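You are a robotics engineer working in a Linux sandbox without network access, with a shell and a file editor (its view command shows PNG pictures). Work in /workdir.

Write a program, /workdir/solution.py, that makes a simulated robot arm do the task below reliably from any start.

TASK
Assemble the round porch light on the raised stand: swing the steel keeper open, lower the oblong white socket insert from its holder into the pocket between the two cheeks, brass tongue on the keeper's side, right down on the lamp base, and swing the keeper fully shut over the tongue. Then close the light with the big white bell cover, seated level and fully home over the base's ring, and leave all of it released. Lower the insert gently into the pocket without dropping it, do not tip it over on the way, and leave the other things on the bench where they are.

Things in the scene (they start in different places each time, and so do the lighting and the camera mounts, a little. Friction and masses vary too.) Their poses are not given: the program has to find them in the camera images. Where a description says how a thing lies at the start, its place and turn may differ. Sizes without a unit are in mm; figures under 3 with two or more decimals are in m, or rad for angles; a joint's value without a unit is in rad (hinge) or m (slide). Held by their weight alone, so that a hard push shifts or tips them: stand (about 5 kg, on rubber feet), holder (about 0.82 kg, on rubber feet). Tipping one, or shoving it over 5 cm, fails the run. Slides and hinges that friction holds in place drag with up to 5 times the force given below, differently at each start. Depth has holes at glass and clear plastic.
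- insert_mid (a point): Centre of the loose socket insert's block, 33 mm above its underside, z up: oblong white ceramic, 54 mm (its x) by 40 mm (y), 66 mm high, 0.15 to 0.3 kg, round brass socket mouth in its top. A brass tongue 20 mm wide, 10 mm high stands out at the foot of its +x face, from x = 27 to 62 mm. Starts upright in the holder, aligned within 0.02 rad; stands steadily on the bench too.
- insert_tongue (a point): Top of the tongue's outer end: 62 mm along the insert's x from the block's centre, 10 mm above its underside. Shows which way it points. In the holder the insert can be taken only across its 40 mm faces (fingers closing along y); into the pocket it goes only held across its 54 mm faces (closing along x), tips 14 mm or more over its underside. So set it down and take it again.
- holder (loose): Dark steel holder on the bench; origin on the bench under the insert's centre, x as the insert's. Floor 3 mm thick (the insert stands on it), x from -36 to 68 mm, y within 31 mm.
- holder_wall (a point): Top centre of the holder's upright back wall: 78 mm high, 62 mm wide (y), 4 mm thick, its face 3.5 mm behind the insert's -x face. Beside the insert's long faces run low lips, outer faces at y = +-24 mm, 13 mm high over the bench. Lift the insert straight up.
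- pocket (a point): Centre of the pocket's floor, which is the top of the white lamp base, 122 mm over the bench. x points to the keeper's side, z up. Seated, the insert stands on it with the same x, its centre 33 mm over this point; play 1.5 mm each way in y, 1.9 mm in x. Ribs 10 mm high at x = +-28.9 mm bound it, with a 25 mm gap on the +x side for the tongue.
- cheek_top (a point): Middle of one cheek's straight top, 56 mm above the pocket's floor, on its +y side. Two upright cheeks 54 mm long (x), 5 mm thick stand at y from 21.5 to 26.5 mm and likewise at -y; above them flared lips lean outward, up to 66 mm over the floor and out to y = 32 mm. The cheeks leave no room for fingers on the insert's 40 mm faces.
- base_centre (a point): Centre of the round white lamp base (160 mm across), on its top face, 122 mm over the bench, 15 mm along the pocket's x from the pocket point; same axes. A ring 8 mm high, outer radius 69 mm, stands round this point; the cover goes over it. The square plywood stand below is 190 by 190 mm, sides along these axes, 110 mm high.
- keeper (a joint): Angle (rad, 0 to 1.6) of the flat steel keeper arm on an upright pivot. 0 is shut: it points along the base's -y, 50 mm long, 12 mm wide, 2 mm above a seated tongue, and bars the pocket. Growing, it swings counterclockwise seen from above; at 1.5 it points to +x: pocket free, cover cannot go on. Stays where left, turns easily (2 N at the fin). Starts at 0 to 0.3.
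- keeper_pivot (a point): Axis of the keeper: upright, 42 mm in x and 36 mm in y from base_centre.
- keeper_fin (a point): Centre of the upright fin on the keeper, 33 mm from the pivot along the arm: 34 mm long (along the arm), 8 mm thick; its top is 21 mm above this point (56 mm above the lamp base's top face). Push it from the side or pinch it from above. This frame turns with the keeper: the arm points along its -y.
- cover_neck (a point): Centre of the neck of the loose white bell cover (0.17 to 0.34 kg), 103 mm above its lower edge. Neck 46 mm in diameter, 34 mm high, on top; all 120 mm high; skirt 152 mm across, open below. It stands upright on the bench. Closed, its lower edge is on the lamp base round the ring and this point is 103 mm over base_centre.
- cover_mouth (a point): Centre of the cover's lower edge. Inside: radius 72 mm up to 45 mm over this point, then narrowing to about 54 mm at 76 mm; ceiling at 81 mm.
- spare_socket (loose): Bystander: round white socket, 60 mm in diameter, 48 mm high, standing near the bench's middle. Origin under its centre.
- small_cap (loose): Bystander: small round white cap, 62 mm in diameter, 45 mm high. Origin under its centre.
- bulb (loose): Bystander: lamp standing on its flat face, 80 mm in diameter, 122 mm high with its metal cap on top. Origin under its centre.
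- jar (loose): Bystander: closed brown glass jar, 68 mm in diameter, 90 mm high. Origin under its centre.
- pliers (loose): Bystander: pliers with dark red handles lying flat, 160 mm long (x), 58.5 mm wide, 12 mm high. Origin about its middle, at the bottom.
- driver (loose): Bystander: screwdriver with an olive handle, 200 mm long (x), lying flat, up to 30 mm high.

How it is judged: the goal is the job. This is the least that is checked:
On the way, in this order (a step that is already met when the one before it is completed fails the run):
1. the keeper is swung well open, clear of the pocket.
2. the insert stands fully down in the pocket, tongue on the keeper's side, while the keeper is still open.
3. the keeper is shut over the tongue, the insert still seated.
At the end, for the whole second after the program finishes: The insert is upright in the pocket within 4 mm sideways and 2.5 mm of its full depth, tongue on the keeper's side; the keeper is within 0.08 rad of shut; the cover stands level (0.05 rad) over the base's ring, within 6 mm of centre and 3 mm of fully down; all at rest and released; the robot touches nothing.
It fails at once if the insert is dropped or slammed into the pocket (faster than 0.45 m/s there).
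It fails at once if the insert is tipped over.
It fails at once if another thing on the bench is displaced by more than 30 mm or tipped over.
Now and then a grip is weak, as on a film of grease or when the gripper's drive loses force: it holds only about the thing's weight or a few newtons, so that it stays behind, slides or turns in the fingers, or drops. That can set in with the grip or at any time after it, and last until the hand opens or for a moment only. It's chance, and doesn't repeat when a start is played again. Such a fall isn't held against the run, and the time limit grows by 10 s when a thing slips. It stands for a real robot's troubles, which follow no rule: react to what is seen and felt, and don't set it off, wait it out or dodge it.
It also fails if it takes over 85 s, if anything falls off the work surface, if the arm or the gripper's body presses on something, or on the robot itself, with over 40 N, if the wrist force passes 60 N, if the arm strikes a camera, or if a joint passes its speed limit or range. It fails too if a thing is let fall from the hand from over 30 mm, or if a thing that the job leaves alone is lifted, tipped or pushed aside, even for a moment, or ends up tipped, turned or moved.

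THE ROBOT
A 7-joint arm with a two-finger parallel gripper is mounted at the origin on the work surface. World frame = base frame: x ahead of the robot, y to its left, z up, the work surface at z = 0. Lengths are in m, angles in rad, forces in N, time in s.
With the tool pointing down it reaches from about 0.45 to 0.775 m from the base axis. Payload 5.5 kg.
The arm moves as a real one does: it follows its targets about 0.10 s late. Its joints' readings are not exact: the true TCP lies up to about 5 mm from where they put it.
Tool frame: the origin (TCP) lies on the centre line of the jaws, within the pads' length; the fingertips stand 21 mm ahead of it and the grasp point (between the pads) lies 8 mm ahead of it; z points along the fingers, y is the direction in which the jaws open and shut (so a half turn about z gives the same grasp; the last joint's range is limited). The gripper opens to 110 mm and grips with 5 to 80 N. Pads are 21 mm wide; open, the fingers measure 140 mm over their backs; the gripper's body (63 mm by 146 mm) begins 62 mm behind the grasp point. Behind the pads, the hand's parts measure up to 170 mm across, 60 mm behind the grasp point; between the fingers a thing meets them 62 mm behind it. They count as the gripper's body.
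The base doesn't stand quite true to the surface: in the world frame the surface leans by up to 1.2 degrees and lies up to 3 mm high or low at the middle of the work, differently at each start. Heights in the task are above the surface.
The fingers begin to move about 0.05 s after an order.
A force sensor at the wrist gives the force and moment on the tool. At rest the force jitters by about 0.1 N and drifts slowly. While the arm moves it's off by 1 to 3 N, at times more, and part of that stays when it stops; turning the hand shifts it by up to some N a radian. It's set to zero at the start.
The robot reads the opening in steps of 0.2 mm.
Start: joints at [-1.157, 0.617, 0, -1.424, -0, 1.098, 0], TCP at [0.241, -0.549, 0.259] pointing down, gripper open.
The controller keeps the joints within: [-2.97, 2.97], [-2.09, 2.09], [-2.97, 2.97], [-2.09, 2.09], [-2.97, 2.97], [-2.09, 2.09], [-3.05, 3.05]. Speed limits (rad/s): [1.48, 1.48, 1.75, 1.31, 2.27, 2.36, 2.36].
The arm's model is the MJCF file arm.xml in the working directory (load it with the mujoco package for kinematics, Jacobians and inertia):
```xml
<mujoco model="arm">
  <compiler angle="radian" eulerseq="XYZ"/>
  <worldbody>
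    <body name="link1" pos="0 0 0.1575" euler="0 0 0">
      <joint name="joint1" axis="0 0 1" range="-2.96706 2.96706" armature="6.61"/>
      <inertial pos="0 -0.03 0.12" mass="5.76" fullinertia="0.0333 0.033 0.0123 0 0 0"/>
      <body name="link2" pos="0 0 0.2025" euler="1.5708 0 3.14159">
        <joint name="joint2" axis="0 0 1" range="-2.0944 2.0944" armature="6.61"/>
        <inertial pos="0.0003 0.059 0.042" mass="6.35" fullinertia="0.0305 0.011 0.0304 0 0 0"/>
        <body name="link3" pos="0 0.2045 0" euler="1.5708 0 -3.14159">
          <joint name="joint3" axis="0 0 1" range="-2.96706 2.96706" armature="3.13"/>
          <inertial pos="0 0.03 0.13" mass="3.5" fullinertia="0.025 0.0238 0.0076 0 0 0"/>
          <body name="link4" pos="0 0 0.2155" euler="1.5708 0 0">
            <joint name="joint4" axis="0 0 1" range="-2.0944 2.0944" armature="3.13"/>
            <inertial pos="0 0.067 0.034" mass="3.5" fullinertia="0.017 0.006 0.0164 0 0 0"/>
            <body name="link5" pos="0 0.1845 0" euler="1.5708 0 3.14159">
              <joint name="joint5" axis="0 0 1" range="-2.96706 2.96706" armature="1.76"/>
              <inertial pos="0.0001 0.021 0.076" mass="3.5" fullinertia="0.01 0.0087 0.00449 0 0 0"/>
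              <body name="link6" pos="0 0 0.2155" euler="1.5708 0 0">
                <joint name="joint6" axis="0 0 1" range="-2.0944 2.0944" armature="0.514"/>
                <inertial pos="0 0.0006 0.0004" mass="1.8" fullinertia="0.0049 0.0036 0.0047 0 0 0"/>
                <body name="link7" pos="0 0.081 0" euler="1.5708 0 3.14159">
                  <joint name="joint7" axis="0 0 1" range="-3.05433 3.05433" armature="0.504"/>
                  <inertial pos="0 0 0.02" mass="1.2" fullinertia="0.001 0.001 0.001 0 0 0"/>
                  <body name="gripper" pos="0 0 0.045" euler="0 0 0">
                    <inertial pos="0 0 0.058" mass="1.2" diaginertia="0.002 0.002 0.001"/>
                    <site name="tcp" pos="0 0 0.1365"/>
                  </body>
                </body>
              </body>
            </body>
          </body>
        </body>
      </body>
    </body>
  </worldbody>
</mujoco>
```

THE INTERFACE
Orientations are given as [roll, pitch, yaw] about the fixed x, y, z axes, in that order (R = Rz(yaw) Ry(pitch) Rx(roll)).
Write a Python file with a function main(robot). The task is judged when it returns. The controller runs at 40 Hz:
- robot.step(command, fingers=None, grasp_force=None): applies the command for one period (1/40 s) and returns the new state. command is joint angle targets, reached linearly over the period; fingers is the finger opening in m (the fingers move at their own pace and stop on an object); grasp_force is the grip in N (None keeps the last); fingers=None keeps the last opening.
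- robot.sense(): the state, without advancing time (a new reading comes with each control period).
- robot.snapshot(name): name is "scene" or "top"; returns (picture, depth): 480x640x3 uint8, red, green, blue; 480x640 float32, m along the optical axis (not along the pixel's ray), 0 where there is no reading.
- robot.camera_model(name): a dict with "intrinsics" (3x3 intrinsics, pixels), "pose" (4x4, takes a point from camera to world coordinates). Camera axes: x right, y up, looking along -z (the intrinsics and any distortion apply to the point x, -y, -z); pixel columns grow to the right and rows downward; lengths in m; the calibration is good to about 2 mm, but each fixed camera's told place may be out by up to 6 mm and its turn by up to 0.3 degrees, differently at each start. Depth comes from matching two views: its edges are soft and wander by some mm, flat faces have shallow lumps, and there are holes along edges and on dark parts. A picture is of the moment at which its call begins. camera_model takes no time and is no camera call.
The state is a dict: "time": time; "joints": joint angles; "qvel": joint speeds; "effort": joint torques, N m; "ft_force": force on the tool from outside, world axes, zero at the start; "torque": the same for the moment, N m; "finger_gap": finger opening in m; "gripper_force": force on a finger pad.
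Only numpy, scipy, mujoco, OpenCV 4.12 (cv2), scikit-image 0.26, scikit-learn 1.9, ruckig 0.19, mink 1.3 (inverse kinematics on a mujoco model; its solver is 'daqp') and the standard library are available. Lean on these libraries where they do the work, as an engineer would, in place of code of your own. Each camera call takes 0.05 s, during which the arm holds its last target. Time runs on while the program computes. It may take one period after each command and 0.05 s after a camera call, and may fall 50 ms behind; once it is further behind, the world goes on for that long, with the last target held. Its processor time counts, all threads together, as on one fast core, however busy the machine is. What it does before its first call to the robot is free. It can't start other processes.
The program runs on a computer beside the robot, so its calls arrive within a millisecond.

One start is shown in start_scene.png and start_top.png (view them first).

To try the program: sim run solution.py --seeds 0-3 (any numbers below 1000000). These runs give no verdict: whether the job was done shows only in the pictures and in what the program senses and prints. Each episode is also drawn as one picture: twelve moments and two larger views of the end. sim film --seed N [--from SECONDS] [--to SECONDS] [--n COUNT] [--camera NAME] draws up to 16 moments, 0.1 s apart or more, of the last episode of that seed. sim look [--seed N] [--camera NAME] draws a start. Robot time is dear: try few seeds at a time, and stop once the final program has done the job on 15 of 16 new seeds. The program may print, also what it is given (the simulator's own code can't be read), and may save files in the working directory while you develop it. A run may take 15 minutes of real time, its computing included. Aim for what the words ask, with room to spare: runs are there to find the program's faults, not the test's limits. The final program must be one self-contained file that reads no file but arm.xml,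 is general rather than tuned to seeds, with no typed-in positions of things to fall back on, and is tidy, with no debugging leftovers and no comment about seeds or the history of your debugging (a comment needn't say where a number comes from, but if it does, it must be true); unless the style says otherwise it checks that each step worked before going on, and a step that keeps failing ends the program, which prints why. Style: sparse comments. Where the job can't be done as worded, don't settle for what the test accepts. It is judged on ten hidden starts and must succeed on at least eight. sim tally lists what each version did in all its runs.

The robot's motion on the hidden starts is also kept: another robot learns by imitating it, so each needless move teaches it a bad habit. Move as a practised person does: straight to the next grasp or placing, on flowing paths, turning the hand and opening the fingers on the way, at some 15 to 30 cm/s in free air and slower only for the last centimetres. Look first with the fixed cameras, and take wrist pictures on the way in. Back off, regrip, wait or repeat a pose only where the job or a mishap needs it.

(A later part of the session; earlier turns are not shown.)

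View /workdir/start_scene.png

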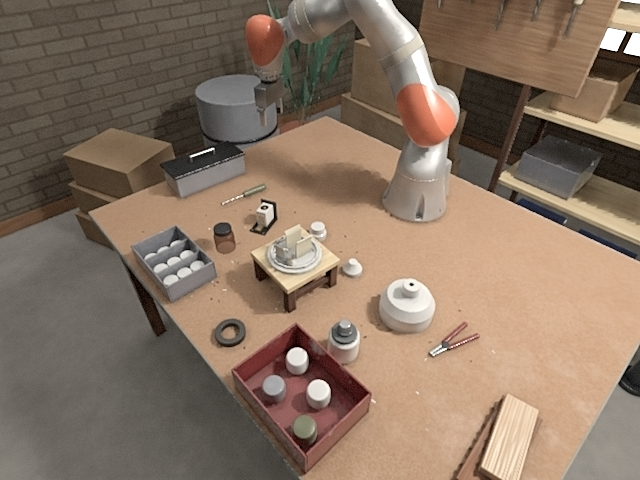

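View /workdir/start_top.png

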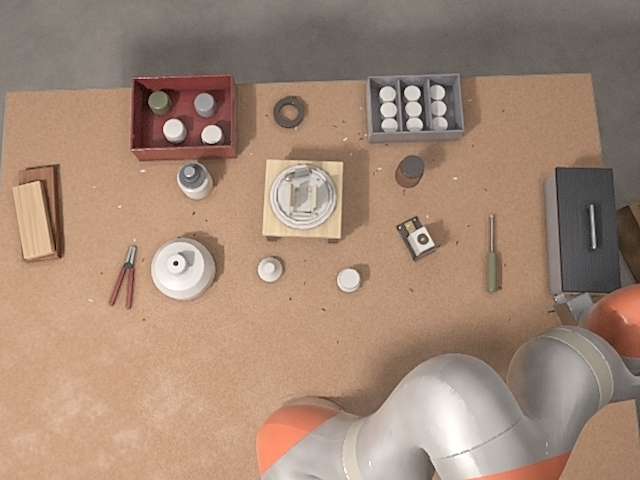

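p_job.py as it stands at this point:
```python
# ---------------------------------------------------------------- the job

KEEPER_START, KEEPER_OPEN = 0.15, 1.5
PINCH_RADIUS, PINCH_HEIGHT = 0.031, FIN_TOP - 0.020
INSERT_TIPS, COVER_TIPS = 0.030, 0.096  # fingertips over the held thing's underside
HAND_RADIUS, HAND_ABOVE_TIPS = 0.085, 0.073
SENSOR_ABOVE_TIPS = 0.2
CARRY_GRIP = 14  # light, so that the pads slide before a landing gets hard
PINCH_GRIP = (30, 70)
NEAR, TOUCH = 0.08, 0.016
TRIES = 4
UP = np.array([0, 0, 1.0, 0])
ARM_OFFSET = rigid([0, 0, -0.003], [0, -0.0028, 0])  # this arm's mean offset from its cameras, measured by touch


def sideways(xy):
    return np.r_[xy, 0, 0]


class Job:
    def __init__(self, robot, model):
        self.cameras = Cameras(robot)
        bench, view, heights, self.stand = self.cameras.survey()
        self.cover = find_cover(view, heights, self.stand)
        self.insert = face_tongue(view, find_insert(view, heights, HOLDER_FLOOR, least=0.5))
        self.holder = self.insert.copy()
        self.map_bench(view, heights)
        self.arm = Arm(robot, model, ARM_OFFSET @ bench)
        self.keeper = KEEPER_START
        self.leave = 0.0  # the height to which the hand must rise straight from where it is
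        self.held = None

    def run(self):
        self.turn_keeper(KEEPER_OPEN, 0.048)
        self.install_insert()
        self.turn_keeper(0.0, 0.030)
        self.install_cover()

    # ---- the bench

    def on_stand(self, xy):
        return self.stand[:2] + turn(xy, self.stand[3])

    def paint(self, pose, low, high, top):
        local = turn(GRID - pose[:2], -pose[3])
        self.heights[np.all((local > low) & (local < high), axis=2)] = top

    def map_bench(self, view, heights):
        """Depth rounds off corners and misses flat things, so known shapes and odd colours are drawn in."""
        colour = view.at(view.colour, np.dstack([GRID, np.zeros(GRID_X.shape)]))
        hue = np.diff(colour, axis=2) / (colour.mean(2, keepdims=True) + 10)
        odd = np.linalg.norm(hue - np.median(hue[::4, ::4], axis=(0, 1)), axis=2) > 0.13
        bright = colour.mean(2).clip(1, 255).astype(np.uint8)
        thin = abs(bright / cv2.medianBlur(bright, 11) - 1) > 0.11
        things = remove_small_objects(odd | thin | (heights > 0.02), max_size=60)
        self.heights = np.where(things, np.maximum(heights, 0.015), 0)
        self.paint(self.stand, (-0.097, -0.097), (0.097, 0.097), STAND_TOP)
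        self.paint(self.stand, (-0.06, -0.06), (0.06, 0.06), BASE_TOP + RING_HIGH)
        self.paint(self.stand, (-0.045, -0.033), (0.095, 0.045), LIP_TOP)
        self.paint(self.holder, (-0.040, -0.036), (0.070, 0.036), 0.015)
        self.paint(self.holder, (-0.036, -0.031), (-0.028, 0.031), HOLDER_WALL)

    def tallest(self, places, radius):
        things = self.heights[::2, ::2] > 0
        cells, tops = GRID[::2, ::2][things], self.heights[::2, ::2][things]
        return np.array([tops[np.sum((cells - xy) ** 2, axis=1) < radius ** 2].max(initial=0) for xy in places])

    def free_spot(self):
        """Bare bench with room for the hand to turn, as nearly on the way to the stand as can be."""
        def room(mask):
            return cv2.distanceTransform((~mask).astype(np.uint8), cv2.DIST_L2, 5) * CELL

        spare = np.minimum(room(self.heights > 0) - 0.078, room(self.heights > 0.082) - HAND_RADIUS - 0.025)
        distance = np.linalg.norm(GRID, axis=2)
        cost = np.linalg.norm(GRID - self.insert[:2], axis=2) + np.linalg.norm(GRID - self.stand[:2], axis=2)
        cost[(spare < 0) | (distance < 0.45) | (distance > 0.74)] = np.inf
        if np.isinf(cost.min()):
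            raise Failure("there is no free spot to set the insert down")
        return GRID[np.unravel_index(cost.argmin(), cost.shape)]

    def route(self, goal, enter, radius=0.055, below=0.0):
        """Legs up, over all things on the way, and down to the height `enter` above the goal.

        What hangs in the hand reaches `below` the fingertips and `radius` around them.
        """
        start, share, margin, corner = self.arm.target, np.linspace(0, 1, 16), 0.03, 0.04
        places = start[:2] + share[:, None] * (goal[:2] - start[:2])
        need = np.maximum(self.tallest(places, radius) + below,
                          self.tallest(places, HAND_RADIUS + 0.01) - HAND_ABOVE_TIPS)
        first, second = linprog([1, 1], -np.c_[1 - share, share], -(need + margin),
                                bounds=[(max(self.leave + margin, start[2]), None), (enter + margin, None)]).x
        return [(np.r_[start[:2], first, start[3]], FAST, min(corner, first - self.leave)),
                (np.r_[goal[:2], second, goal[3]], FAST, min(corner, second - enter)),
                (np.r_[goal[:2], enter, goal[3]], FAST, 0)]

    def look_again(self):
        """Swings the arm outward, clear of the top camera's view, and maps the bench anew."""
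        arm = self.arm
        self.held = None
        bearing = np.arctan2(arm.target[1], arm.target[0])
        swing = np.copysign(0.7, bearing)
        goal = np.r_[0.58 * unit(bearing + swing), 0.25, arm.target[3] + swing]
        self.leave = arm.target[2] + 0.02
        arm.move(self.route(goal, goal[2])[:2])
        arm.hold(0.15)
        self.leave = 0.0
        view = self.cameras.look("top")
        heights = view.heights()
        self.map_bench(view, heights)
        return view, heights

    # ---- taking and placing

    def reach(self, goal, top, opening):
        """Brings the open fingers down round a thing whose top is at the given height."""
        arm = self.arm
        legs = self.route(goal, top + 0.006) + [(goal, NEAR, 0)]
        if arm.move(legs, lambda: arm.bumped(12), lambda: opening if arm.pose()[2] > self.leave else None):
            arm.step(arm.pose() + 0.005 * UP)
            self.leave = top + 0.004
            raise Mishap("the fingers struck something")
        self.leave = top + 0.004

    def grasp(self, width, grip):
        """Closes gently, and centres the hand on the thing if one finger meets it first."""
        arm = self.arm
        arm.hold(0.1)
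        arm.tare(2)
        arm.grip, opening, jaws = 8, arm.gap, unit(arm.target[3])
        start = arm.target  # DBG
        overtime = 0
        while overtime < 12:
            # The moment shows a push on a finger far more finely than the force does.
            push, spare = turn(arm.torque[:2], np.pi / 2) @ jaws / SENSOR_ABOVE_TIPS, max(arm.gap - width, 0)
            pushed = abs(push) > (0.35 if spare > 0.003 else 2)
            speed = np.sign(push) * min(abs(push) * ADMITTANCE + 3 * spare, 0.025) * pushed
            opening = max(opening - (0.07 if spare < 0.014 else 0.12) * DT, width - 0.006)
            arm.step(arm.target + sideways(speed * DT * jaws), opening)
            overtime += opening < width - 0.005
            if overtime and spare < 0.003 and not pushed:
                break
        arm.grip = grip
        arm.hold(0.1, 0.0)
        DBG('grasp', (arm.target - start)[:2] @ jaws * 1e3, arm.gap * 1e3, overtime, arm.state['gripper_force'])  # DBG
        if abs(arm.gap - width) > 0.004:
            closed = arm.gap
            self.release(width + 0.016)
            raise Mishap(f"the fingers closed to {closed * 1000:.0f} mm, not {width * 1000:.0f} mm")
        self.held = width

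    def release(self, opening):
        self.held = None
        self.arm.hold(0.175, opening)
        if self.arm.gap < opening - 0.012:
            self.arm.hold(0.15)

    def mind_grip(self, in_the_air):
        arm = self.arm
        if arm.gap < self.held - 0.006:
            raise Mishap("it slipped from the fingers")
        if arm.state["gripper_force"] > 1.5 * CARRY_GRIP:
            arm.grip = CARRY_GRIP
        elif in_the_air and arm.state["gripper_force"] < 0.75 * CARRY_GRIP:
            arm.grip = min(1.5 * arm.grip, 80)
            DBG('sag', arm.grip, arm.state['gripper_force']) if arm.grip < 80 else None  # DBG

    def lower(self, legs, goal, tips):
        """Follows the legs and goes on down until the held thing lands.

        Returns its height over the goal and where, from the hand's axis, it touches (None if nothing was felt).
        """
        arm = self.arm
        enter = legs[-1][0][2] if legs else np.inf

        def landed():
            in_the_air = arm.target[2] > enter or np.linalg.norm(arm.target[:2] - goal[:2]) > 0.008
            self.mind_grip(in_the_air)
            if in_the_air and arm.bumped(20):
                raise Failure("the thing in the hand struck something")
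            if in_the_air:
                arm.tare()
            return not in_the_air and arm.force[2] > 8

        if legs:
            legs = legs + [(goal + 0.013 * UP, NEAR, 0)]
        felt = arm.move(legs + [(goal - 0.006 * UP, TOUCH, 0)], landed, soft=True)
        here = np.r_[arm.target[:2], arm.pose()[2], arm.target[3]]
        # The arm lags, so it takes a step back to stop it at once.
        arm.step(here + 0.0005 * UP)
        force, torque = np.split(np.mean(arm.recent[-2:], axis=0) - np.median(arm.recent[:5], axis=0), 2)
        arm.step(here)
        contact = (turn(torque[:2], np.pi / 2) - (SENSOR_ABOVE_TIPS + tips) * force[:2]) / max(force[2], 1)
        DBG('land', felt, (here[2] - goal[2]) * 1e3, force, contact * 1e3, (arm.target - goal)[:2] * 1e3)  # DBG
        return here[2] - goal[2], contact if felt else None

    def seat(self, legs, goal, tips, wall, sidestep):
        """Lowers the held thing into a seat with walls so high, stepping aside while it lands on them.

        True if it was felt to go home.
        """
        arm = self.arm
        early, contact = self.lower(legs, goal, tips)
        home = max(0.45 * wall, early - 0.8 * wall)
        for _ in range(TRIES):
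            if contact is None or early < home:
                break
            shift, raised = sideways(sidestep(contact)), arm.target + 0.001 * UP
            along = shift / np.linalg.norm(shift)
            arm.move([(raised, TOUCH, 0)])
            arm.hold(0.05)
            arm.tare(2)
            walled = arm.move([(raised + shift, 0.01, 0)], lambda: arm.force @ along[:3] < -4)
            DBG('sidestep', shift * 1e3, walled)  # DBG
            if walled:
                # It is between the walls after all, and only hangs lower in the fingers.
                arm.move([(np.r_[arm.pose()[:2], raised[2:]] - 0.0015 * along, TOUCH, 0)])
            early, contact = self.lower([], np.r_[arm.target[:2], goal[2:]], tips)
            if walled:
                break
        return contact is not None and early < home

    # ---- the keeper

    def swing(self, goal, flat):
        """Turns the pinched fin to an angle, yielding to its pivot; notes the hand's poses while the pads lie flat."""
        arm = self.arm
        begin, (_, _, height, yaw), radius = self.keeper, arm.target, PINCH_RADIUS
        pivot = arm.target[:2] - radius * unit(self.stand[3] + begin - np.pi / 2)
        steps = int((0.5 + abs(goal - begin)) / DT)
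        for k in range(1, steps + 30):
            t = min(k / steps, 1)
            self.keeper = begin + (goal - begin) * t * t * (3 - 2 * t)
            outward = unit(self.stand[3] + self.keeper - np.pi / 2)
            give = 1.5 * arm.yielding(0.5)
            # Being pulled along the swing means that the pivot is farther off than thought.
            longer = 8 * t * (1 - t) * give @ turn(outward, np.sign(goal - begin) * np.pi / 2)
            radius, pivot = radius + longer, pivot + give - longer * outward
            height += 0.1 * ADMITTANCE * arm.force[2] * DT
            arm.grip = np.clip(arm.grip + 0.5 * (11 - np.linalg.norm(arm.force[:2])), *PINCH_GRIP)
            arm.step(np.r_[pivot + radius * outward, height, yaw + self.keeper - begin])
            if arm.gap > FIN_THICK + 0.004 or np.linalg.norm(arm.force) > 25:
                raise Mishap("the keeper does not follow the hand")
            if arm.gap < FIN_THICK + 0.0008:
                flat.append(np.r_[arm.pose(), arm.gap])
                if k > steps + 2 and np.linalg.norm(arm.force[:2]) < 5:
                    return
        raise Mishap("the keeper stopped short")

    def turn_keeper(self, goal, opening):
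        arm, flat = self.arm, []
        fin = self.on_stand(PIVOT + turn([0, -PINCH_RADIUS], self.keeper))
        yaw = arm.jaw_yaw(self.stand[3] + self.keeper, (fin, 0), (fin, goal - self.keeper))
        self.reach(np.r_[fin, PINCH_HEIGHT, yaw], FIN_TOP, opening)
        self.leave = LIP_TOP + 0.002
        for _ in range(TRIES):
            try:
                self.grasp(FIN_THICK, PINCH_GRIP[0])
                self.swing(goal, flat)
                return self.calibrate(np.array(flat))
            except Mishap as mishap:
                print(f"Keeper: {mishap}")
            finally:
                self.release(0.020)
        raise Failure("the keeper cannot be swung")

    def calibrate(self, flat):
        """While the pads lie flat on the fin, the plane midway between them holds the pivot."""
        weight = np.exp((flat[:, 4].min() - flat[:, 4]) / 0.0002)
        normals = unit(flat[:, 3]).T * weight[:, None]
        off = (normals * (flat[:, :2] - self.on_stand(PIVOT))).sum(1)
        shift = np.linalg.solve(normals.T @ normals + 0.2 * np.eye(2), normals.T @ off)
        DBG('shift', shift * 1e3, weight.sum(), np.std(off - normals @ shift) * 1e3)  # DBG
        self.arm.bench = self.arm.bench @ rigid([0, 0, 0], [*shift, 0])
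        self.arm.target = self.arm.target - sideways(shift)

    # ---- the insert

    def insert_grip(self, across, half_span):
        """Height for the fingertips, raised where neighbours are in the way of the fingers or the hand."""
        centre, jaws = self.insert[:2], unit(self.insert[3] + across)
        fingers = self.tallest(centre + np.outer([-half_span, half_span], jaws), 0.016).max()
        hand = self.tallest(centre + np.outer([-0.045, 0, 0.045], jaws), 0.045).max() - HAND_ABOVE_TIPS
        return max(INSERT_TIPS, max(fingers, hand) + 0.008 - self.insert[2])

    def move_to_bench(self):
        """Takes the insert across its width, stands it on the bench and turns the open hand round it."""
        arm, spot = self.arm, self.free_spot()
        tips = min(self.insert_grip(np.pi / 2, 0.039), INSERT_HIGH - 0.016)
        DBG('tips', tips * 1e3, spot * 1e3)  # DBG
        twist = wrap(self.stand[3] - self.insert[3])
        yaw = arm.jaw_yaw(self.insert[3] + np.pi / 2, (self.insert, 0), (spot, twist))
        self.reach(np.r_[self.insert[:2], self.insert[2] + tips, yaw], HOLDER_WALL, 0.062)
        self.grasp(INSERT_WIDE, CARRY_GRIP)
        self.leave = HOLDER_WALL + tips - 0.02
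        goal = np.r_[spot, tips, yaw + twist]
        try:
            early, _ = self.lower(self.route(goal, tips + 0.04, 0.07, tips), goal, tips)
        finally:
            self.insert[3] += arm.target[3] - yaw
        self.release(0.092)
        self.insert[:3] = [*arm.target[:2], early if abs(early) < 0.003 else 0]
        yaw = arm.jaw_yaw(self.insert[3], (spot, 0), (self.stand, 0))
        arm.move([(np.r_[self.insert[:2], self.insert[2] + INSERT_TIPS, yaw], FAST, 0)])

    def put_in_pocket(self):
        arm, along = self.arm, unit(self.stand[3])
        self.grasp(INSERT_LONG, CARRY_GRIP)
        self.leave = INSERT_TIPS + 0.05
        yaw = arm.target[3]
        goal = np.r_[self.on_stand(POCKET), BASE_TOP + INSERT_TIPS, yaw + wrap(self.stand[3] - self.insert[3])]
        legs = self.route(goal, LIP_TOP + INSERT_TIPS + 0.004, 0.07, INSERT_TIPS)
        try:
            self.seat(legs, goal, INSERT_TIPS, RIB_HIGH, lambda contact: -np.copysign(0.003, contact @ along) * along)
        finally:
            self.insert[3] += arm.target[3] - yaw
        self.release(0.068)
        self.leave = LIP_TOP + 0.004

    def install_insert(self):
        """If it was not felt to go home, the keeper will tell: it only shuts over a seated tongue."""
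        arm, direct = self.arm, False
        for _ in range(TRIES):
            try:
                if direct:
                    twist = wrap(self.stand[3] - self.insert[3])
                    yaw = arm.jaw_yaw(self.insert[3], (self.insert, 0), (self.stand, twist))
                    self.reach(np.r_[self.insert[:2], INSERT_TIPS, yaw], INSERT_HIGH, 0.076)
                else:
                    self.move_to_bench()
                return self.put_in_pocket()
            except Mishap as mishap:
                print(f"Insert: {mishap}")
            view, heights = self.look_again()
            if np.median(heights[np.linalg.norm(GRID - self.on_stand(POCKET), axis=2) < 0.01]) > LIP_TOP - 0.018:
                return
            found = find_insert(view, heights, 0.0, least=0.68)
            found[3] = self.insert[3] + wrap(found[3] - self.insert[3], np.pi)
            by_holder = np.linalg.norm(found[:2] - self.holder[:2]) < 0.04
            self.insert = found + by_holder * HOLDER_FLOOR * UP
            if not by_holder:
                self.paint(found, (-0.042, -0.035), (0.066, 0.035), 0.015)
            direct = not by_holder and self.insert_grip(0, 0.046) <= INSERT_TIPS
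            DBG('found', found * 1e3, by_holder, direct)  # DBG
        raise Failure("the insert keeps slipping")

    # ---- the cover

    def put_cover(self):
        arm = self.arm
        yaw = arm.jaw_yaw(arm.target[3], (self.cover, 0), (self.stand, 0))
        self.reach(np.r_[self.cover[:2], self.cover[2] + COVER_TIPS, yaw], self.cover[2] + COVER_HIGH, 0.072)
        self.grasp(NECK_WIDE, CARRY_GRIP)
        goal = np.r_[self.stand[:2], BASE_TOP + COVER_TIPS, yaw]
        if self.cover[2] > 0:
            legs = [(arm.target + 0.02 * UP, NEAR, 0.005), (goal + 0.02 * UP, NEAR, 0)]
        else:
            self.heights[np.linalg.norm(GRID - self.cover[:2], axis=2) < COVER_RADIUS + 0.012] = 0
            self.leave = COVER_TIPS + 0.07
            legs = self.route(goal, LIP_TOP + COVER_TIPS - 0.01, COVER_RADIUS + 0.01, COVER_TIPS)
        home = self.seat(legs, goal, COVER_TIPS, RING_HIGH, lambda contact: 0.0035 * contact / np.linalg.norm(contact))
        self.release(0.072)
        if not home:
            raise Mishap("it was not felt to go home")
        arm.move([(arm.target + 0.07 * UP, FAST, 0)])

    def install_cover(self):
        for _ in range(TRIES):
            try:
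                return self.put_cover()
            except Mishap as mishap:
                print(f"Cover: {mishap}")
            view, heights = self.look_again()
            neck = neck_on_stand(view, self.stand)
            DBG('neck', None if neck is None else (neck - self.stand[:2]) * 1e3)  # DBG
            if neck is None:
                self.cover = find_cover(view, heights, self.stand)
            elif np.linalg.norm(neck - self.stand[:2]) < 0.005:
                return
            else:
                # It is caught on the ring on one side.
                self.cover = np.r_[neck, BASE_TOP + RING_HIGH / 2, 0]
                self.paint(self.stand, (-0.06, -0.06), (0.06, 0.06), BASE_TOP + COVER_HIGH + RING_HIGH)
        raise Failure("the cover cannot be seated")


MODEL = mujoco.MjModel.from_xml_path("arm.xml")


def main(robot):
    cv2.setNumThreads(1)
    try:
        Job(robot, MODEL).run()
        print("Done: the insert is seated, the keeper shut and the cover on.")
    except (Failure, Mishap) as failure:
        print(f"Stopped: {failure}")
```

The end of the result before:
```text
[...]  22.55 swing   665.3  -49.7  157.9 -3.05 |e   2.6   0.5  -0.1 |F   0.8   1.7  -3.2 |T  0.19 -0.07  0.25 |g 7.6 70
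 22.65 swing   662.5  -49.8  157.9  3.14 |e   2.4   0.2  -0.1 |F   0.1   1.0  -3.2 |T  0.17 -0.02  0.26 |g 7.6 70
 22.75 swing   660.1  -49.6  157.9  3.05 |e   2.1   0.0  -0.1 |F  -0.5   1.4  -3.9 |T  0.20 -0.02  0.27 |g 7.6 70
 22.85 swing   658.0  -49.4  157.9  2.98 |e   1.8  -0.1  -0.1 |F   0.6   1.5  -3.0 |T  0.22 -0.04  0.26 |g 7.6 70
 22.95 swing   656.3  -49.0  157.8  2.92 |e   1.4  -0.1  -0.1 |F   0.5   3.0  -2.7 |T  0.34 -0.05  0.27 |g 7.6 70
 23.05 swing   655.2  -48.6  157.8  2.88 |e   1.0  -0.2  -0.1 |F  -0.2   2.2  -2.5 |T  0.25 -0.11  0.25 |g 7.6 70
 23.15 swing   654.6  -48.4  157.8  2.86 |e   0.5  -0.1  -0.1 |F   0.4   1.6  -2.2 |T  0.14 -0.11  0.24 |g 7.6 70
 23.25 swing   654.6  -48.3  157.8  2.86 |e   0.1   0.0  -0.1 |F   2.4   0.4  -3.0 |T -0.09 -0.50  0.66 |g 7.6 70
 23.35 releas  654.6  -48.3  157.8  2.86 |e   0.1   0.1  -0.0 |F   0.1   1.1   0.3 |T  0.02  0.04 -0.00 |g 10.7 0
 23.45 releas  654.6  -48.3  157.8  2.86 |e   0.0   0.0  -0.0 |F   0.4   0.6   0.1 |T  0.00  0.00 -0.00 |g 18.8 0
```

```bash
cd /workdir; python - <<'E'
s=open('p_job.py').read()
def rep(a,b):
    global s
    assert a in s,a
    s=s.replace(a,b)
rep("""        steps = int((0.5 + abs(goal - begin)) / DT)
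        for k in range(1, steps + 30):
            t = min(k / steps, 1)
""","""        steps, k = int((0.5 + abs(goal - begin)) / DT), 0
        for tick in range(steps + 60):
            strain = np.linalg.norm(arm.force[:2])
            # The swing begins once the pads have squared up to the fin.
            if k or strain < 3 or tick > 30:
                k += 1
            t = min(k / steps, 1)
""")
rep("0.5 * (11 - np.linalg.norm(arm.force[:2]))","0.5 * (13 - strain)")
rep("np.r_[arm.pose(), arm.gap]","np.r_[arm.pose(), arm.gap, strain]")
rep("and np.linalg.norm(arm.force[:2]) < 5:","and strain < 5:")
rep("""        weight = np.exp((flat[:, 4].min() - flat[:, 4]) / 0.0002)
        normals = unit(flat[:, 3]).T * weight[:, None]""","""        yaw, gap, strain = flat[:, 3:].T
        weight = np.exp((gap.min() - gap) / 0.0003) / (1 + (strain / 4) ** 2)
        normals = unit(yaw).T * weight[:, None]""")
rep("+ 0.2 * np.eye(2)","+ 0.05 * np.eye(2)")
open('p_job.py','w').write(s)
E
cat >> mk.sh <<'E'
cat p_head.py p_vis.py p_arm.py p_job.py | grep -v '# DBG' > solution.py
E
sh mk.sh; sim run x.py --seeds 11,14,20,21 2>&1 | grep -v -e keeper\ \\[ -e tongue -e drawn -e ' cover [0-9]' -e score -e tips; cat solution.py; awk 'length>120' solution.py; python -m pyflakes solution.py
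```

```text
seed 11: ran (32.68 s, 0.36 s of it while the program computed)
  peaks (forces smoothed over 0.04 s; joint_speed as a share of its limit): {'wrist_N': 22.46, 'joint_speed': 0.69}
  printed:
    logs/09781.pkl
    4.2 grasp 0.0 9.04 1 29.37
    6.8 shift [3.67 4.74] 52.09 0.07
    10.3 grasp 0.0 39.98 1 13.91
    13.0 land True 0.28 [-7.71 -1.67 25.84] [13.86  0.47] [-0.16  0.05]
    15.3 grasp 0.0 54.03 1 13.99
    18.9 land True -0.64 [-7.65  0.64 28.26] [ 6.28 -0.06] [0.01 0.07]
    21.7 grasp 0.0 7.85 1 29.88
    23.7 shift [1.03 0.3 ] 69.41 0.04
    26.8 grasp 0.0 45.7 1 14.0
    30.6 land True 1.64 [-6.49  1.17 24.48] [31.01 -8.42] [-0. -0.]
    Done: the insert is seated, the keeper shut and the cover on.
seed 14: ran (34.91 s, 0.41 s of it while the program computed)
  peaks (forces smoothed over 0.04 s; joint_speed as a share of its limit): {'wrist_N': 21.88, 'joint_speed': 0.69}
  printed:
    logs/67426.pkl
    4.9 grasp -3.12 10.23 12 28.28
    7.5 shift [-4.85 -9.51] 48.43 0.05
    11.5 grasp 0.0 39.98 1 13.96
    14.4 land True -0.73 [-4.41  2.23 27.22] [ 6.61 -5.26] [-0.03 -0.03]
    16.7 grasp 0.0 54.03 1 13.99
    20.7 land True -1.14 [-6.59 -0.15 27.68] [ 3.66 -3.03] [-0.  0.]
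    23.4 grasp 0.0 7.85 1 29.94
    25.5 shift [-0.51 -0.37] 75.06 0.03
    28.6 grasp 0.17 45.7 2 14.0
    32.8 land True -3.32 [-3.44 -0.1  18.44] [16.41 -3.83] [-0.01  0.03]
    Done: the insert is seated, the keeper shut and the cover on.
seed 20: ran (33.07 s, 0.49 s of it while the program computed)
  peaks (forces smoothed over 0.04 s; joint_speed as a share of its limit): {'wrist_N': 21.2, 'joint_speed': 0.7}
  printed:
    logs/21437.pkl
    4.5 grasp 0.0 8.09 1 29.93
    6.7 shift [0.28 3.87] 57.61 0.04
    10.5 grasp 0.0 39.98 1 13.96
    13.2 land True -1.1 [-3.84  4.1  29.52] [ 9.23 -2.87] [-0. -0.]
    15.5 grasp 0.0 54.03 1 13.99
    19.5 land True 0.84 [-5.32  1.4  22.51] [ 11.5  -10.53] [0. 0.]
    22.3 grasp 0.0 7.85 1 29.96
    24.4 shift [0.48 0.27] 73.31 0.04
    27.4 grasp 0.0 45.7 1 14.0
    30.9 land True -0.01 [-3.89  0.32 21.28] [ 8.2  -4.22] [-0.  0.]
    Done: the insert is seated, the keeper shut and the cover on.
seed 21: ran (33.31 s, 0.51 s of it while the program computed)
  peaks (forces smoothed over 0.04 s; joint_speed as a share of its limit): {'wrist_N': 18.71, 'joint_speed': 0.7}
  printed:
    logs/67995.pkl
    4.5 grasp -1.76 8.81 6 28.79
    6.9 shift [-4.09  0.19] 67.85 0.08
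    10.4 grasp 0.0 39.98 1 13.95
    13.2 land True -0.37 [-2.53 -0.96 18.21] [ 3.95 -0.68] [0. 0.]
    15.5 grasp 0.0 54.03 1 13.98
    19.5 land True 0.02 [-3.96  0.94 24.34] [-13.32   0.75] [-0. -0.]
    22.3 grasp 0.0 7.85 1 29.99
    24.3 shift [-0.06 -0.02] 76.79 0.02
    27.4 grasp 0.0 45.7 1 14.0
    31.2 land True -0.74 [-2.56 -5.34 11.88] [25.64 52.66] [-0. -0.]
    Done: the insert is seated, the keeper shut and the cover on.
4 run
"""Assemble the porch light: open the keeper, seat the insert, shut the keeper, put on the cover.

The cameras give poses to some millimetres; pinching the keeper ties them to the arm by touch.
Poses are (x, y, z, yaw) in the bench frame, whose z = 0 is the work surface.
"""
import cv2
import mink
import mujoco
import numpy as np
from scipy import ndimage
from scipy.optimize import least_squares, linprog
from scipy.spatial.transform import Rotation
from skimage.morphology import remove_small_objects

DT = 1 / 40
STAND_TOP, BASE_TOP, BASE_RADIUS = 0.110, 0.122, 0.080
LIP_TOP, RIB_HIGH, RING_HIGH = BASE_TOP + 0.066, 0.010, 0.008
POCKET = np.array([-0.015, 0.0])
PIVOT = np.array([0.042, 0.036])
FIN_RADIUS, FIN_TOP, FIN_THICK = 0.033, BASE_TOP + 0.056, 0.008
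INSERT_LONG, INSERT_WIDE, INSERT_HIGH = 0.054, 0.040, 0.066
HOLDER_FLOOR, HOLDER_WALL = 0.003, 0.078
COVER_RADIUS, COVER_HIGH, NECK_WIDE = 0.076, 0.120, 0.046


class Failure(Exception):
    """The job cannot go on."""


class Mishap(Exception):
    """A step went wrong and may be tried again."""


def unit(angle):
    return np.array([np.cos(angle), np.sin(angle)])


def turn(xy, angle):
    c, s = unit(angle)
    return np.asarray(xy) @ np.array([[c, s], [-s, c]])


def wrap(angle, period=2 * np.pi):
    return (angle + period / 2) % period - period / 2


def placed(points, pose):
    return np.c_[turn(points[:, :2], pose[3]), points[:, 2]] + pose[:3]


def rigid(rotvec, shift, about=(0, 0, 0)):
    T = np.eye(4)
    T[:3, :3] = Rotation.from_rotvec(rotvec).as_matrix()
    T[:3, 3] = np.add(about, shift) - T[:3, :3] @ about
    return T


def apply(T, points):
    return points @ T[:3, :3].T + T[:3, 3]


# ---------------------------------------------------------------- vision

CELL = 0.002
GRID_X, GRID_Y = np.meshgrid(np.arange(0.10, 0.90, CELL), np.arange(-0.62, 0.62, CELL), indexing="ij")
GRID = np.dstack([GRID_X, GRID_Y])


def disc(radius):
    size = 2 * int(round(radius / CELL)) + 1
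    return cv2.getStructuringElement(cv2.MORPH_ELLIPSE, (size, size))


def circle(radius, z, count=60):
    return np.c_[radius * unit(np.linspace(0, 2 * np.pi, count, endpoint=False)).T, np.full(count, z)]


def outline(corners, z, step=0.004):
    """Points along a polyline, short of its corners, and their tangents."""
    points, tangents = [], []
    for a, b in zip(np.array(corners[:-1]), np.array(corners[1:])):
        length = np.linalg.norm(b - a)
        for s in np.linspace(step, length - step, max(2, int(length / step))):
            points.append([*(a + (b - a) * s / length), z])
            tangents.append([*((b - a) / length), 0])
    return np.array(points), np.array(tangents)


def rectangle(x, y, z):
    return outline([(x, y), (-x, y), (-x, -y), (x, -y), (x, y)], z)


def patch(x0, x1, y0, y1, z):
    x, y = np.meshgrid(np.linspace(x0, x1, 6), np.linspace(y0, y1, 5))
    return np.c_[x.ravel(), y.ravel(), np.full(x.size, z)]


INSERT_TOP = rectangle(INSERT_LONG / 2, INSERT_WIDE / 2, INSERT_HIGH)


class View:
    """One picture, with the pose of its camera."""

    def __init__(self, picture, depth, intrinsics, pose):
        self.K, self.pose, self.depth = intrinsics, pose, depth
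        self.colour = cv2.GaussianBlur(picture.astype(np.float32), (0, 0), 0.6)
        self.bright = self.colour.mean(2)
        # Bench and plywood are warm, in shadow too; ceramic and steel are not.
        self.warm = (self.colour[..., 0] - self.colour[..., 2]) / (self.bright + 10)

    def cloud(self, stride=1):
        v, u = np.mgrid[:480:stride, :640:stride]
        d = self.depth[::stride, ::stride]
        rays = np.dstack([(u - self.K[0, 2]) / self.K[0, 0], (self.K[1, 2] - v) / self.K[1, 1], -np.ones(d.shape)])
        return apply(self.pose, rays[d > 0] * d[d > 0, None])

    def project(self, points):
        p = (points - self.pose[:3, 3]) @ self.pose[:3, :3]
        return p[..., :2] / p[..., 2:] * [-self.K[0, 0], self.K[1, 1]] + self.K[:2, 2]

    @staticmethod
    def sample(image, pixels):
        grid = pixels.astype(np.float32).reshape(-1, pixels.shape[-2], 2)
        values = cv2.remap(image, grid, None, cv2.INTER_CUBIC, borderMode=cv2.BORDER_REPLICATE)
        return values.reshape(pixels.shape[:-1] + image.shape[2:])

    def at(self, image, points):
        return self.sample(image, self.project(points))

    def bench_plane(self):
        """Coefficients of z = a x + b y + c."""
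        p = self.cloud(3)
        p = p[(abs(p[:, 0] - 0.5) < 0.3) & (abs(p[:, 1]) < 0.55)]
        A, plane = np.c_[p[:, :2], np.ones(len(p))], np.zeros(3)
        for band in (0.03, 0.015, 0.01, 0.008, 0.008):
            near = abs(p[:, 2] - A @ plane) < band
            plane = np.linalg.lstsq(A[near], p[near, 2], rcond=None)[0]
        return plane

    def heights(self):
        p = self.cloud()
        cells = np.round((p[:, :2] - GRID[0, 0]) / CELL).astype(int)
        inside = np.all((cells >= 0) & (cells < GRID_X.shape), axis=1) & (p[:, 2] < 0.22)
        top = np.zeros(GRID_X.shape, np.float32)
        np.maximum.at(top, tuple(cells[inside].T), p[inside, 2])
        return cv2.medianBlur(cv2.morphologyEx(top, cv2.MORPH_CLOSE, np.ones((3, 3))), 5)

    def silhouette(self, rings, pose):
        """Points and tangents, in the object's frame, of the outline of a stack of rings."""
        points = np.vstack([circle(*ring) for ring in rings])
        hull = cv2.convexHull(self.project(placed(points, pose)).astype(np.float32), returnPoints=False).ravel()
        points = points[hull]
        return points, np.c_[-points[:, 1], points[:, 0], np.zeros(len(points))]

    def fit(self, image, edges, pose, reach, turning=False):
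        """Moves a pose until its edges lie on the image's, searching so many pixels in each round."""
        points, tangents = edges
        free = np.eye(4)[[0, 1, 3] if turning else [0, 1]]
        for span in reach:
            pixels = self.project(placed(points, pose))
            along = self.project(placed(points + 1e-3 * tangents, pose)) - pixels
            normals = along[:, ::-1] * [1, -1] / np.linalg.norm(along, axis=1, keepdims=True)
            offsets = np.arange(-span - 0.5, span + 0.6, 0.125)
            profile = self.sample(image, pixels[:, None] + offsets[:, None] * normals[:, None])
            slope = np.linalg.norm(np.atleast_3d(profile[:, 8:] - profile[:, :-8]), axis=2)
            found = pixels + offsets[4:-4][slope.argmax(1), None] * normals
            weight = np.minimum(1, slope.max(1) / (np.median(slope.max(1)) + 1e-6))

            def misfit(step):
                return ((self.project(placed(points, pose + step @ free)) - found) * normals).sum(1)

            step = least_squares(lambda s: weight * misfit(s), np.zeros(len(free)), loss="cauchy",
                                 f_scale=span / 4, x_scale="jac", max_nfev=8).x
            pose = pose + step @ free
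        return pose


def blobs(mask):
    count, labels = cv2.connectedComponents(mask.astype(np.uint8))
    return [labels == k for k in range(1, count)]


def find_stand(view, heights):
    raised = cv2.morphologyEx((heights > 0.09).astype(np.uint8), cv2.MORPH_CLOSE, disc(0.008))
    best = None
    for blob in blobs(cv2.morphologyEx(raised, cv2.MORPH_OPEN, disc(0.045))):
        centre, size, degrees = cv2.minAreaRect(GRID[blob].astype(np.float32))
        error = abs(np.array(size) - 0.19).sum() + abs(np.median(heights[blob]) - 0.118)
        if best is None or error < best[0]:
            best = error, np.array([*centre, 0, np.radians(degrees)])
    if best is None or best[0] > 0.09:
        raise Failure("the stand is not in sight")
    return fit_stand(view, best[1])


def fit_stand(view, pose):
    rings = [(BASE_RADIUS, STAND_TOP), (BASE_RADIUS, BASE_TOP)]
    pose = view.fit(view.warm, view.silhouette(rings, pose), pose, (8, 6, 4, 2))
    points, tangents = rectangle(0.095, 0.095, STAND_TOP)
    pose[3] = view.fit(view.colour, (points, tangents), pose, (6, 4), turning=True)[3]
    # Where the plywood's side shows, there are two edges close together; those sides are left out.
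    sight = view.pose[:3, 3] - placed(points, pose)
    single = (turn(tangents[:, :2], pose[3] - np.pi / 2) * sight[:, :2]).sum(1) < 0.08 * sight[:, 2]
    return view.fit(view.colour, (points[single], tangents[single]), pose, (4, 2.5, 1.5), turning=True)


def face_keeper(stand, views):
    """Of the square's four turns, the one at which the cheeks and the fin stand where they should."""
    tall = np.vstack([patch(-0.040, 0.010, y, y, 0) for y in (-0.027, 0.027)] + [patch(0.042, 0.050, -0.01, 0.018, 0)])
    high = np.vstack([view.cloud() for view in views])
    high = high[(abs(high[:, 2] - BASE_TOP - 0.045) < 0.025) & (np.linalg.norm(high[:, :2] - stand[:2], axis=1) < 0.08)]
    turns = [stand + [0, 0, 0, k * np.pi / 2] for k in range(4)]
    apart = [np.linalg.norm(high[:, None, :2] - placed(tall, pose)[:, :2], axis=2) for pose in turns]
    return turns[np.argmin([d.min(0).mean() + d.min(1).mean() for d in apart])]


def neck_hole(view, centre, search):
    """The dark hole in the cover's neck, near a point at its height, and its contrast."""
    offsets = np.moveaxis(np.mgrid[-80:81, -80:81], 0, 2) * 0.0005
    flat = view.at(view.bright, centre + np.dstack([offsets, np.zeros(offsets.shape[:2])]))
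    contrast = 1 - cv2.GaussianBlur(flat, (0, 0), 4) / cv2.GaussianBlur(flat, (0, 0), 16)
    contrast[np.linalg.norm(offsets, axis=2) > search] = 0
    return centre[:2] + offsets[np.unravel_index(contrast.argmax(), contrast.shape)], contrast.max()


def find_cover(view, heights, stand):
    radius = np.linalg.norm(np.mgrid[-45:46, -45:46], axis=0) * CELL
    shape = np.interp(radius, [0.018, 0.028, 0.057, 0.072, 0.082], [0.12, 0.085, 0.078, 0.045, 0]).astype(np.float32)
    cost = cv2.matchTemplate(np.pad(heights, 45), shape, cv2.TM_SQDIFF, mask=(radius < 0.088).astype(np.float32))
    cost[np.linalg.norm(GRID - stand[:2], axis=2) < 0.14] = np.inf
    pose = np.r_[GRID[np.unravel_index(cost.argmin(), cost.shape)], 0, 0]
    for reach in ((6, 3), (2,)):
        pose = view.fit(view.warm, view.silhouette([(COVER_RADIUS, 0), (COVER_RADIUS, 0.045)], pose), pose, reach)
    hole, contrast = neck_hole(view, np.r_[pose[:2], COVER_HIGH], 0.008)
    if cost.min() > 0.025 ** 2 * (radius < 0.088).sum() or contrast < 0.2:
        raise Failure("the cover is not in sight, upright on the bench")
    return np.r_[(pose[:2] + hole) / 2, 0, 0]


def neck_on_stand(view, stand):
    """Where the cover's neck is if the cover is on the stand, else None."""
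    centre = np.r_[stand[:2], BASE_TOP + COVER_HIGH]
    points = view.cloud(2) - centre
    if np.sum((np.linalg.norm(points[:, :2], axis=1) < 0.06) & (abs(points[:, 2]) < 0.03)) < 25:
        return None
    hole, contrast = neck_hole(view, centre, 0.03)
    if contrast < 0.3:
        raise Failure("the cover lies askew on the stand")
    return hole


def find_insert(view, heights, floor, least):
    """The insert's pose up to a half turn, from its white top with the dark mouth."""
    top = floor + INSERT_HIGH
    white = view.bright * np.clip(1 - view.warm / 0.45, 0, 1)
    flat = view.at(white, np.dstack([GRID, np.full(GRID_X.shape, top)]))
    window = np.moveaxis(np.mgrid[-20:21, -20:21], 0, 2) * CELL
    possible = cv2.dilate((abs(heights - top) < 0.018).astype(np.uint8), disc(0.006)) > 0
    ring = np.linalg.norm(window, axis=2)
    mouth = ((ring > 0.006) & (ring < 0.012)) * -1.0 + ((ring > 0.016) & (ring < 0.020))
    contrast = cv2.filter2D(flat, -1, (mouth / np.where(mouth > 0, (mouth > 0).sum(), (mouth < 0).sum())))
    peaks = possible & (contrast == cv2.dilate(contrast, disc(0.02)))
    peaks[:26], peaks[-26:], peaks[:, :26], peaks[:, -26:] = False, False, False, False
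    best = (0, None)
    for i, j in np.argwhere(peaks)[np.argsort(-contrast[peaks])[:8]]:
        for yaw in np.arange(0, np.pi, 0.1):
            face = np.all(abs(turn(window, -yaw)) < [INSERT_LONG / 2, INSERT_WIDE / 2], axis=2) & (ring > 0.014)
            score = cv2.matchTemplate(flat[i - 25:i + 26, j - 25:j + 26], face.astype(np.float32), cv2.TM_CCOEFF_NORMED)
< truncated lines 330-616 >
...` around them.
        """
        start, share, margin, corner = self.arm.target, np.linspace(0, 1, 16), 0.03, 0.04
        places = start[:2] + share[:, None] * (goal[:2] - start[:2])
        need = np.maximum(self.tallest(places, radius) + below,
                          self.tallest(places, HAND_RADIUS + 0.01) - HAND_ABOVE_TIPS)
        first, second = linprog([1, 1], -np.c_[1 - share, share], -(need + margin),
                                bounds=[(max(self.leave + margin, start[2]), None), (enter + margin, None)]).x
        return [(np.r_[start[:2], first, start[3]], FAST, min(corner, first - self.leave)),
                (np.r_[goal[:2], second, goal[3]], FAST, min(corner, second - enter)),
                (np.r_[goal[:2], enter, goal[3]], FAST, 0)]

    def look_again(self):
        """Swings the arm outward, clear of the top camera's view, and maps the bench anew."""
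        arm = self.arm
        self.held = None
        bearing = np.arctan2(arm.target[1], arm.target[0])
        swing = np.copysign(0.7, bearing)
        goal = np.r_[0.58 * unit(bearing + swing), 0.25, arm.target[3] + swing]
        self.leave = arm.target[2] + 0.02
        arm.move(self.route(goal, goal[2])[:2])
        arm.hold(0.15)
        self.leave = 0.0
        view = self.cameras.look("top")
        heights = view.heights()
        self.map_bench(view, heights)
        return view, heights

    # ---- taking and placing

    def reach(self, goal, top, opening):
        """Brings the open fingers down round a thing whose top is at the given height."""
        arm = self.arm
        legs = self.route(goal, top + 0.006) + [(goal, NEAR, 0)]
        if arm.move(legs, lambda: arm.bumped(12), lambda: opening if arm.pose()[2] > self.leave else None):
            arm.step(arm.pose() + 0.005 * UP)
            self.leave = top + 0.004
            raise Mishap("the fingers struck something")
        self.leave = top + 0.004

    def grasp(self, width, grip):
        """Closes gently, and centres the hand on the thing if one finger meets it first."""
        arm = self.arm
        arm.hold(0.1)
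        arm.tare(2)
        arm.grip, opening, jaws = 8, arm.gap, unit(arm.target[3])
        overtime = 0
        while overtime < 12:
            # The moment shows a push on a finger far more finely than the force does.
            push, spare = turn(arm.torque[:2], np.pi / 2) @ jaws / SENSOR_ABOVE_TIPS, max(arm.gap - width, 0)
            pushed = abs(push) > (0.35 if spare > 0.003 else 2)
            speed = np.sign(push) * min(abs(push) * ADMITTANCE + 3 * spare, 0.025) * pushed
            opening = max(opening - (0.07 if spare < 0.014 else 0.12) * DT, width - 0.006)
            arm.step(arm.target + sideways(speed * DT * jaws), opening)
            overtime += opening < width - 0.005
            if overtime and spare < 0.003 and not pushed:
                break
        arm.grip = grip
        arm.hold(0.1, 0.0)
        if abs(arm.gap - width) > 0.004:
            closed = arm.gap
            self.release(width + 0.016)
            raise Mishap(f"the fingers closed to {closed * 1000:.0f} mm, not {width * 1000:.0f} mm")
        self.held = width

    def release(self, opening):
        self.held = None
        self.arm.hold(0.175, opening)
        if self.arm.gap < opening - 0.012:
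            self.arm.hold(0.15)

    def mind_grip(self, in_the_air):
        arm = self.arm
        if arm.gap < self.held - 0.006:
            raise Mishap("it slipped from the fingers")
        if arm.state["gripper_force"] > 1.5 * CARRY_GRIP:
            arm.grip = CARRY_GRIP
        elif in_the_air and arm.state["gripper_force"] < 0.75 * CARRY_GRIP:
            arm.grip = min(1.5 * arm.grip, 80)

    def lower(self, legs, goal, tips):
        """Follows the legs and goes on down until the held thing lands.

        Returns its height over the goal and where, from the hand's axis, it touches (None if nothing was felt).
        """
        arm = self.arm
        enter = legs[-1][0][2] if legs else np.inf

        def landed():
            in_the_air = arm.target[2] > enter or np.linalg.norm(arm.target[:2] - goal[:2]) > 0.008
            self.mind_grip(in_the_air)
            if in_the_air and arm.bumped(20):
                raise Failure("the thing in the hand struck something")
            if in_the_air:
                arm.tare()
            return not in_the_air and arm.force[2] > 8

        if legs:
            legs = legs + [(goal + 0.013 * UP, NEAR, 0)]
        felt = arm.move(legs + [(goal - 0.006 * UP, TOUCH, 0)], landed, soft=True)
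        here = np.r_[arm.target[:2], arm.pose()[2], arm.target[3]]
        # The arm lags, so it takes a step back to stop it at once.
        arm.step(here + 0.0005 * UP)
        force, torque = np.split(np.mean(arm.recent[-2:], axis=0) - np.median(arm.recent[:5], axis=0), 2)
        arm.step(here)
        contact = (turn(torque[:2], np.pi / 2) - (SENSOR_ABOVE_TIPS + tips) * force[:2]) / max(force[2], 1)
        return here[2] - goal[2], contact if felt else None

    def seat(self, legs, goal, tips, wall, sidestep):
        """Lowers the held thing into a seat with walls so high, stepping aside while it lands on them.

        True if it was felt to go home.
        """
        arm = self.arm
        early, contact = self.lower(legs, goal, tips)
        home = max(0.45 * wall, early - 0.8 * wall)
        for _ in range(TRIES):
            if contact is None or early < home:
                break
            shift, raised = sideways(sidestep(contact)), arm.target + 0.001 * UP
            along = shift / np.linalg.norm(shift)
            arm.move([(raised, TOUCH, 0)])
            arm.hold(0.05)
            arm.tare(2)
            walled = arm.move([(raised + shift, 0.01, 0)], lambda: arm.force @ along[:3] < -4)
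            if walled:
                # It is between the walls after all, and only hangs lower in the fingers.
                arm.move([(np.r_[arm.pose()[:2], raised[2:]] - 0.0015 * along, TOUCH, 0)])
            early, contact = self.lower([], np.r_[arm.target[:2], goal[2:]], tips)
            if walled:
                break
        return contact is not None and early < home

    # ---- the keeper

    def swing(self, goal, flat):
        """Turns the pinched fin to an angle, yielding to its pivot; notes the hand's poses while the pads lie flat."""
        arm = self.arm
        begin, (_, _, height, yaw), radius = self.keeper, arm.target, PINCH_RADIUS
        pivot = arm.target[:2] - radius * unit(self.stand[3] + begin - np.pi / 2)
        steps, k = int((0.5 + abs(goal - begin)) / DT), 0
        for tick in range(steps + 60):
            strain = np.linalg.norm(arm.force[:2])
            # The swing begins once the pads have squared up to the fin.
            if k or strain < 3 or tick > 30:
                k += 1
            t = min(k / steps, 1)
            self.keeper = begin + (goal - begin) * t * t * (3 - 2 * t)
            outward = unit(self.stand[3] + self.keeper - np.pi / 2)
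            give = 1.5 * arm.yielding(0.5)
            # Being pulled along the swing means that the pivot is farther off than thought.
            longer = 8 * t * (1 - t) * give @ turn(outward, np.sign(goal - begin) * np.pi / 2)
            radius, pivot = radius + longer, pivot + give - longer * outward
            height += 0.1 * ADMITTANCE * arm.force[2] * DT
            arm.grip = np.clip(arm.grip + 0.5 * (13 - strain), *PINCH_GRIP)
            arm.step(np.r_[pivot + radius * outward, height, yaw + self.keeper - begin])
            if arm.gap > FIN_THICK + 0.004 or np.linalg.norm(arm.force) > 25:
                raise Mishap("the keeper does not follow the hand")
            if arm.gap < FIN_THICK + 0.0008:
                flat.append(np.r_[arm.pose(), arm.gap, strain])
                if k > steps + 2 and strain < 5:
                    return
        raise Mishap("the keeper stopped short")

    def turn_keeper(self, goal, opening):
        arm, flat = self.arm, []
        fin = self.on_stand(PIVOT + turn([0, -PINCH_RADIUS], self.keeper))
        yaw = arm.jaw_yaw(self.stand[3] + self.keeper, (fin, 0), (fin, goal - self.keeper))
        self.reach(np.r_[fin, PINCH_HEIGHT, yaw], FIN_TOP, opening)
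        self.leave = LIP_TOP + 0.002
        for _ in range(TRIES):
            try:
                self.grasp(FIN_THICK, PINCH_GRIP[0])
                self.swing(goal, flat)
                return self.calibrate(np.array(flat))
            except Mishap as mishap:
                print(f"Keeper: {mishap}")
            finally:
                self.release(0.020)
        raise Failure("the keeper cannot be swung")

    def calibrate(self, flat):
        """While the pads lie flat on the fin, the plane midway between them holds the pivot."""
        yaw, gap, strain = flat[:, 3:].T
        weight = np.exp((gap.min() - gap) / 0.0003) / (1 + (strain / 4) ** 2)
        normals = unit(yaw).T * weight[:, None]
        off = (normals * (flat[:, :2] - self.on_stand(PIVOT))).sum(1)
        shift = np.linalg.solve(normals.T @ normals + 0.05 * np.eye(2), normals.T @ off)
        self.arm.bench = self.arm.bench @ rigid([0, 0, 0], [*shift, 0])
        self.arm.target = self.arm.target - sideways(shift)

    # ---- the insert

    def insert_grip(self, across, half_span):
        """Height for the fingertips, raised where neighbours are in the way of the fingers or the hand."""
        centre, jaws = self.insert[:2], unit(self.insert[3] + across)
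        fingers = self.tallest(centre + np.outer([-half_span, half_span], jaws), 0.016).max()
        hand = self.tallest(centre + np.outer([-0.045, 0, 0.045], jaws), 0.045).max() - HAND_ABOVE_TIPS
        return max(INSERT_TIPS, max(fingers, hand) + 0.008 - self.insert[2])

    def move_to_bench(self):
        """Takes the insert across its width, stands it on the bench and turns the open hand round it."""
        arm, spot = self.arm, self.free_spot()
        tips = min(self.insert_grip(np.pi / 2, 0.039), INSERT_HIGH - 0.016)
        twist = wrap(self.stand[3] - self.insert[3])
        yaw = arm.jaw_yaw(self.insert[3] + np.pi / 2, (self.insert, 0), (spot, twist))
        self.reach(np.r_[self.insert[:2], self.insert[2] + tips, yaw], HOLDER_WALL, 0.062)
        self.grasp(INSERT_WIDE, CARRY_GRIP)
        self.leave = HOLDER_WALL + tips - 0.02
        goal = np.r_[spot, tips, yaw + twist]
        try:
            early, _ = self.lower(self.route(goal, tips + 0.04, 0.07, tips), goal, tips)
        finally:
            self.insert[3] += arm.target[3] - yaw
        self.release(0.092)
        self.insert[:3] = [*arm.target[:2], early if abs(early) < 0.003 else 0]
        yaw = arm.jaw_yaw(self.insert[3], (spot, 0), (self.stand, 0))
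        arm.move([(np.r_[self.insert[:2], self.insert[2] + INSERT_TIPS, yaw], FAST, 0)])

    def put_in_pocket(self):
        arm, along = self.arm, unit(self.stand[3])
        self.grasp(INSERT_LONG, CARRY_GRIP)
        self.leave = INSERT_TIPS + 0.05
        yaw = arm.target[3]
        goal = np.r_[self.on_stand(POCKET), BASE_TOP + INSERT_TIPS, yaw + wrap(self.stand[3] - self.insert[3])]
        legs = self.route(goal, LIP_TOP + INSERT_TIPS + 0.004, 0.07, INSERT_TIPS)
        try:
            self.seat(legs, goal, INSERT_TIPS, RIB_HIGH, lambda contact: -np.copysign(0.003, contact @ along) * along)
        finally:
            self.insert[3] += arm.target[3] - yaw
        self.release(0.068)
        self.leave = LIP_TOP + 0.004

    def install_insert(self):
        """If it was not felt to go home, the keeper will tell: it only shuts over a seated tongue."""
        arm, direct = self.arm, False
        for _ in range(TRIES):
            try:
                if direct:
                    twist = wrap(self.stand[3] - self.insert[3])
                    yaw = arm.jaw_yaw(self.insert[3], (self.insert, 0), (self.stand, twist))
                    self.reach(np.r_[self.insert[:2], INSERT_TIPS, yaw], INSERT_HIGH, 0.076)
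                else:
                    self.move_to_bench()
                return self.put_in_pocket()
            except Mishap as mishap:
                print(f"Insert: {mishap}")
            view, heights = self.look_again()
            if np.median(heights[np.linalg.norm(GRID - self.on_stand(POCKET), axis=2) < 0.01]) > LIP_TOP - 0.018:
                return
            found = find_insert(view, heights, 0.0, least=0.68)
            found[3] = self.insert[3] + wrap(found[3] - self.insert[3], np.pi)
            by_holder = np.linalg.norm(found[:2] - self.holder[:2]) < 0.04
            self.insert = found + by_holder * HOLDER_FLOOR * UP
            if not by_holder:
                self.paint(found, (-0.042, -0.035), (0.066, 0.035), 0.015)
            direct = not by_holder and self.insert_grip(0, 0.046) <= INSERT_TIPS
        raise Failure("the insert keeps slipping")

    # ---- the cover

    def put_cover(self):
        arm = self.arm
        yaw = arm.jaw_yaw(arm.target[3], (self.cover, 0), (self.stand, 0))
        self.reach(np.r_[self.cover[:2], self.cover[2] + COVER_TIPS, yaw], self.cover[2] + COVER_HIGH, 0.072)
        self.grasp(NECK_WIDE, CARRY_GRIP)
        goal = np.r_[self.stand[:2], BASE_TOP + COVER_TIPS, yaw]
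        if self.cover[2] > 0:
            legs = [(arm.target + 0.02 * UP, NEAR, 0.005), (goal + 0.02 * UP, NEAR, 0)]
        else:
            self.heights[np.linalg.norm(GRID - self.cover[:2], axis=2) < COVER_RADIUS + 0.012] = 0
            self.leave = COVER_TIPS + 0.07
            legs = self.route(goal, LIP_TOP + COVER_TIPS - 0.01, COVER_RADIUS + 0.01, COVER_TIPS)
        home = self.seat(legs, goal, COVER_TIPS, RING_HIGH, lambda contact: 0.0035 * contact / np.linalg.norm(contact))
        self.release(0.072)
        if not home:
            raise Mishap("it was not felt to go home")
        arm.move([(arm.target + 0.07 * UP, FAST, 0)])

    def install_cover(self):
        for _ in range(TRIES):
            try:
                return self.put_cover()
            except Mishap as mishap:
                print(f"Cover: {mishap}")
            view, heights = self.look_again()
            neck = neck_on_stand(view, self.stand)
            if neck is None:
                self.cover = find_cover(view, heights, self.stand)
            elif np.linalg.norm(neck - self.stand[:2]) < 0.005:
                return
            else:
                # It is caught on the ring on one side.
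                self.cover = np.r_[neck, BASE_TOP + RING_HIGH / 2, 0]
                self.paint(self.stand, (-0.06, -0.06), (0.06, 0.06), BASE_TOP + COVER_HIGH + RING_HIGH)
        raise Failure("the cover cannot be seated")


MODEL = mujoco.MjModel.from_xml_path("arm.xml")


def main(robot):
    cv2.setNumThreads(1)
    try:
        Job(robot, MODEL).run()
        print("Done: the insert is seated, the keeper shut and the cover on.")
    except (Failure, Mishap) as failure:
        print(f"Stopped: {failure}")
```

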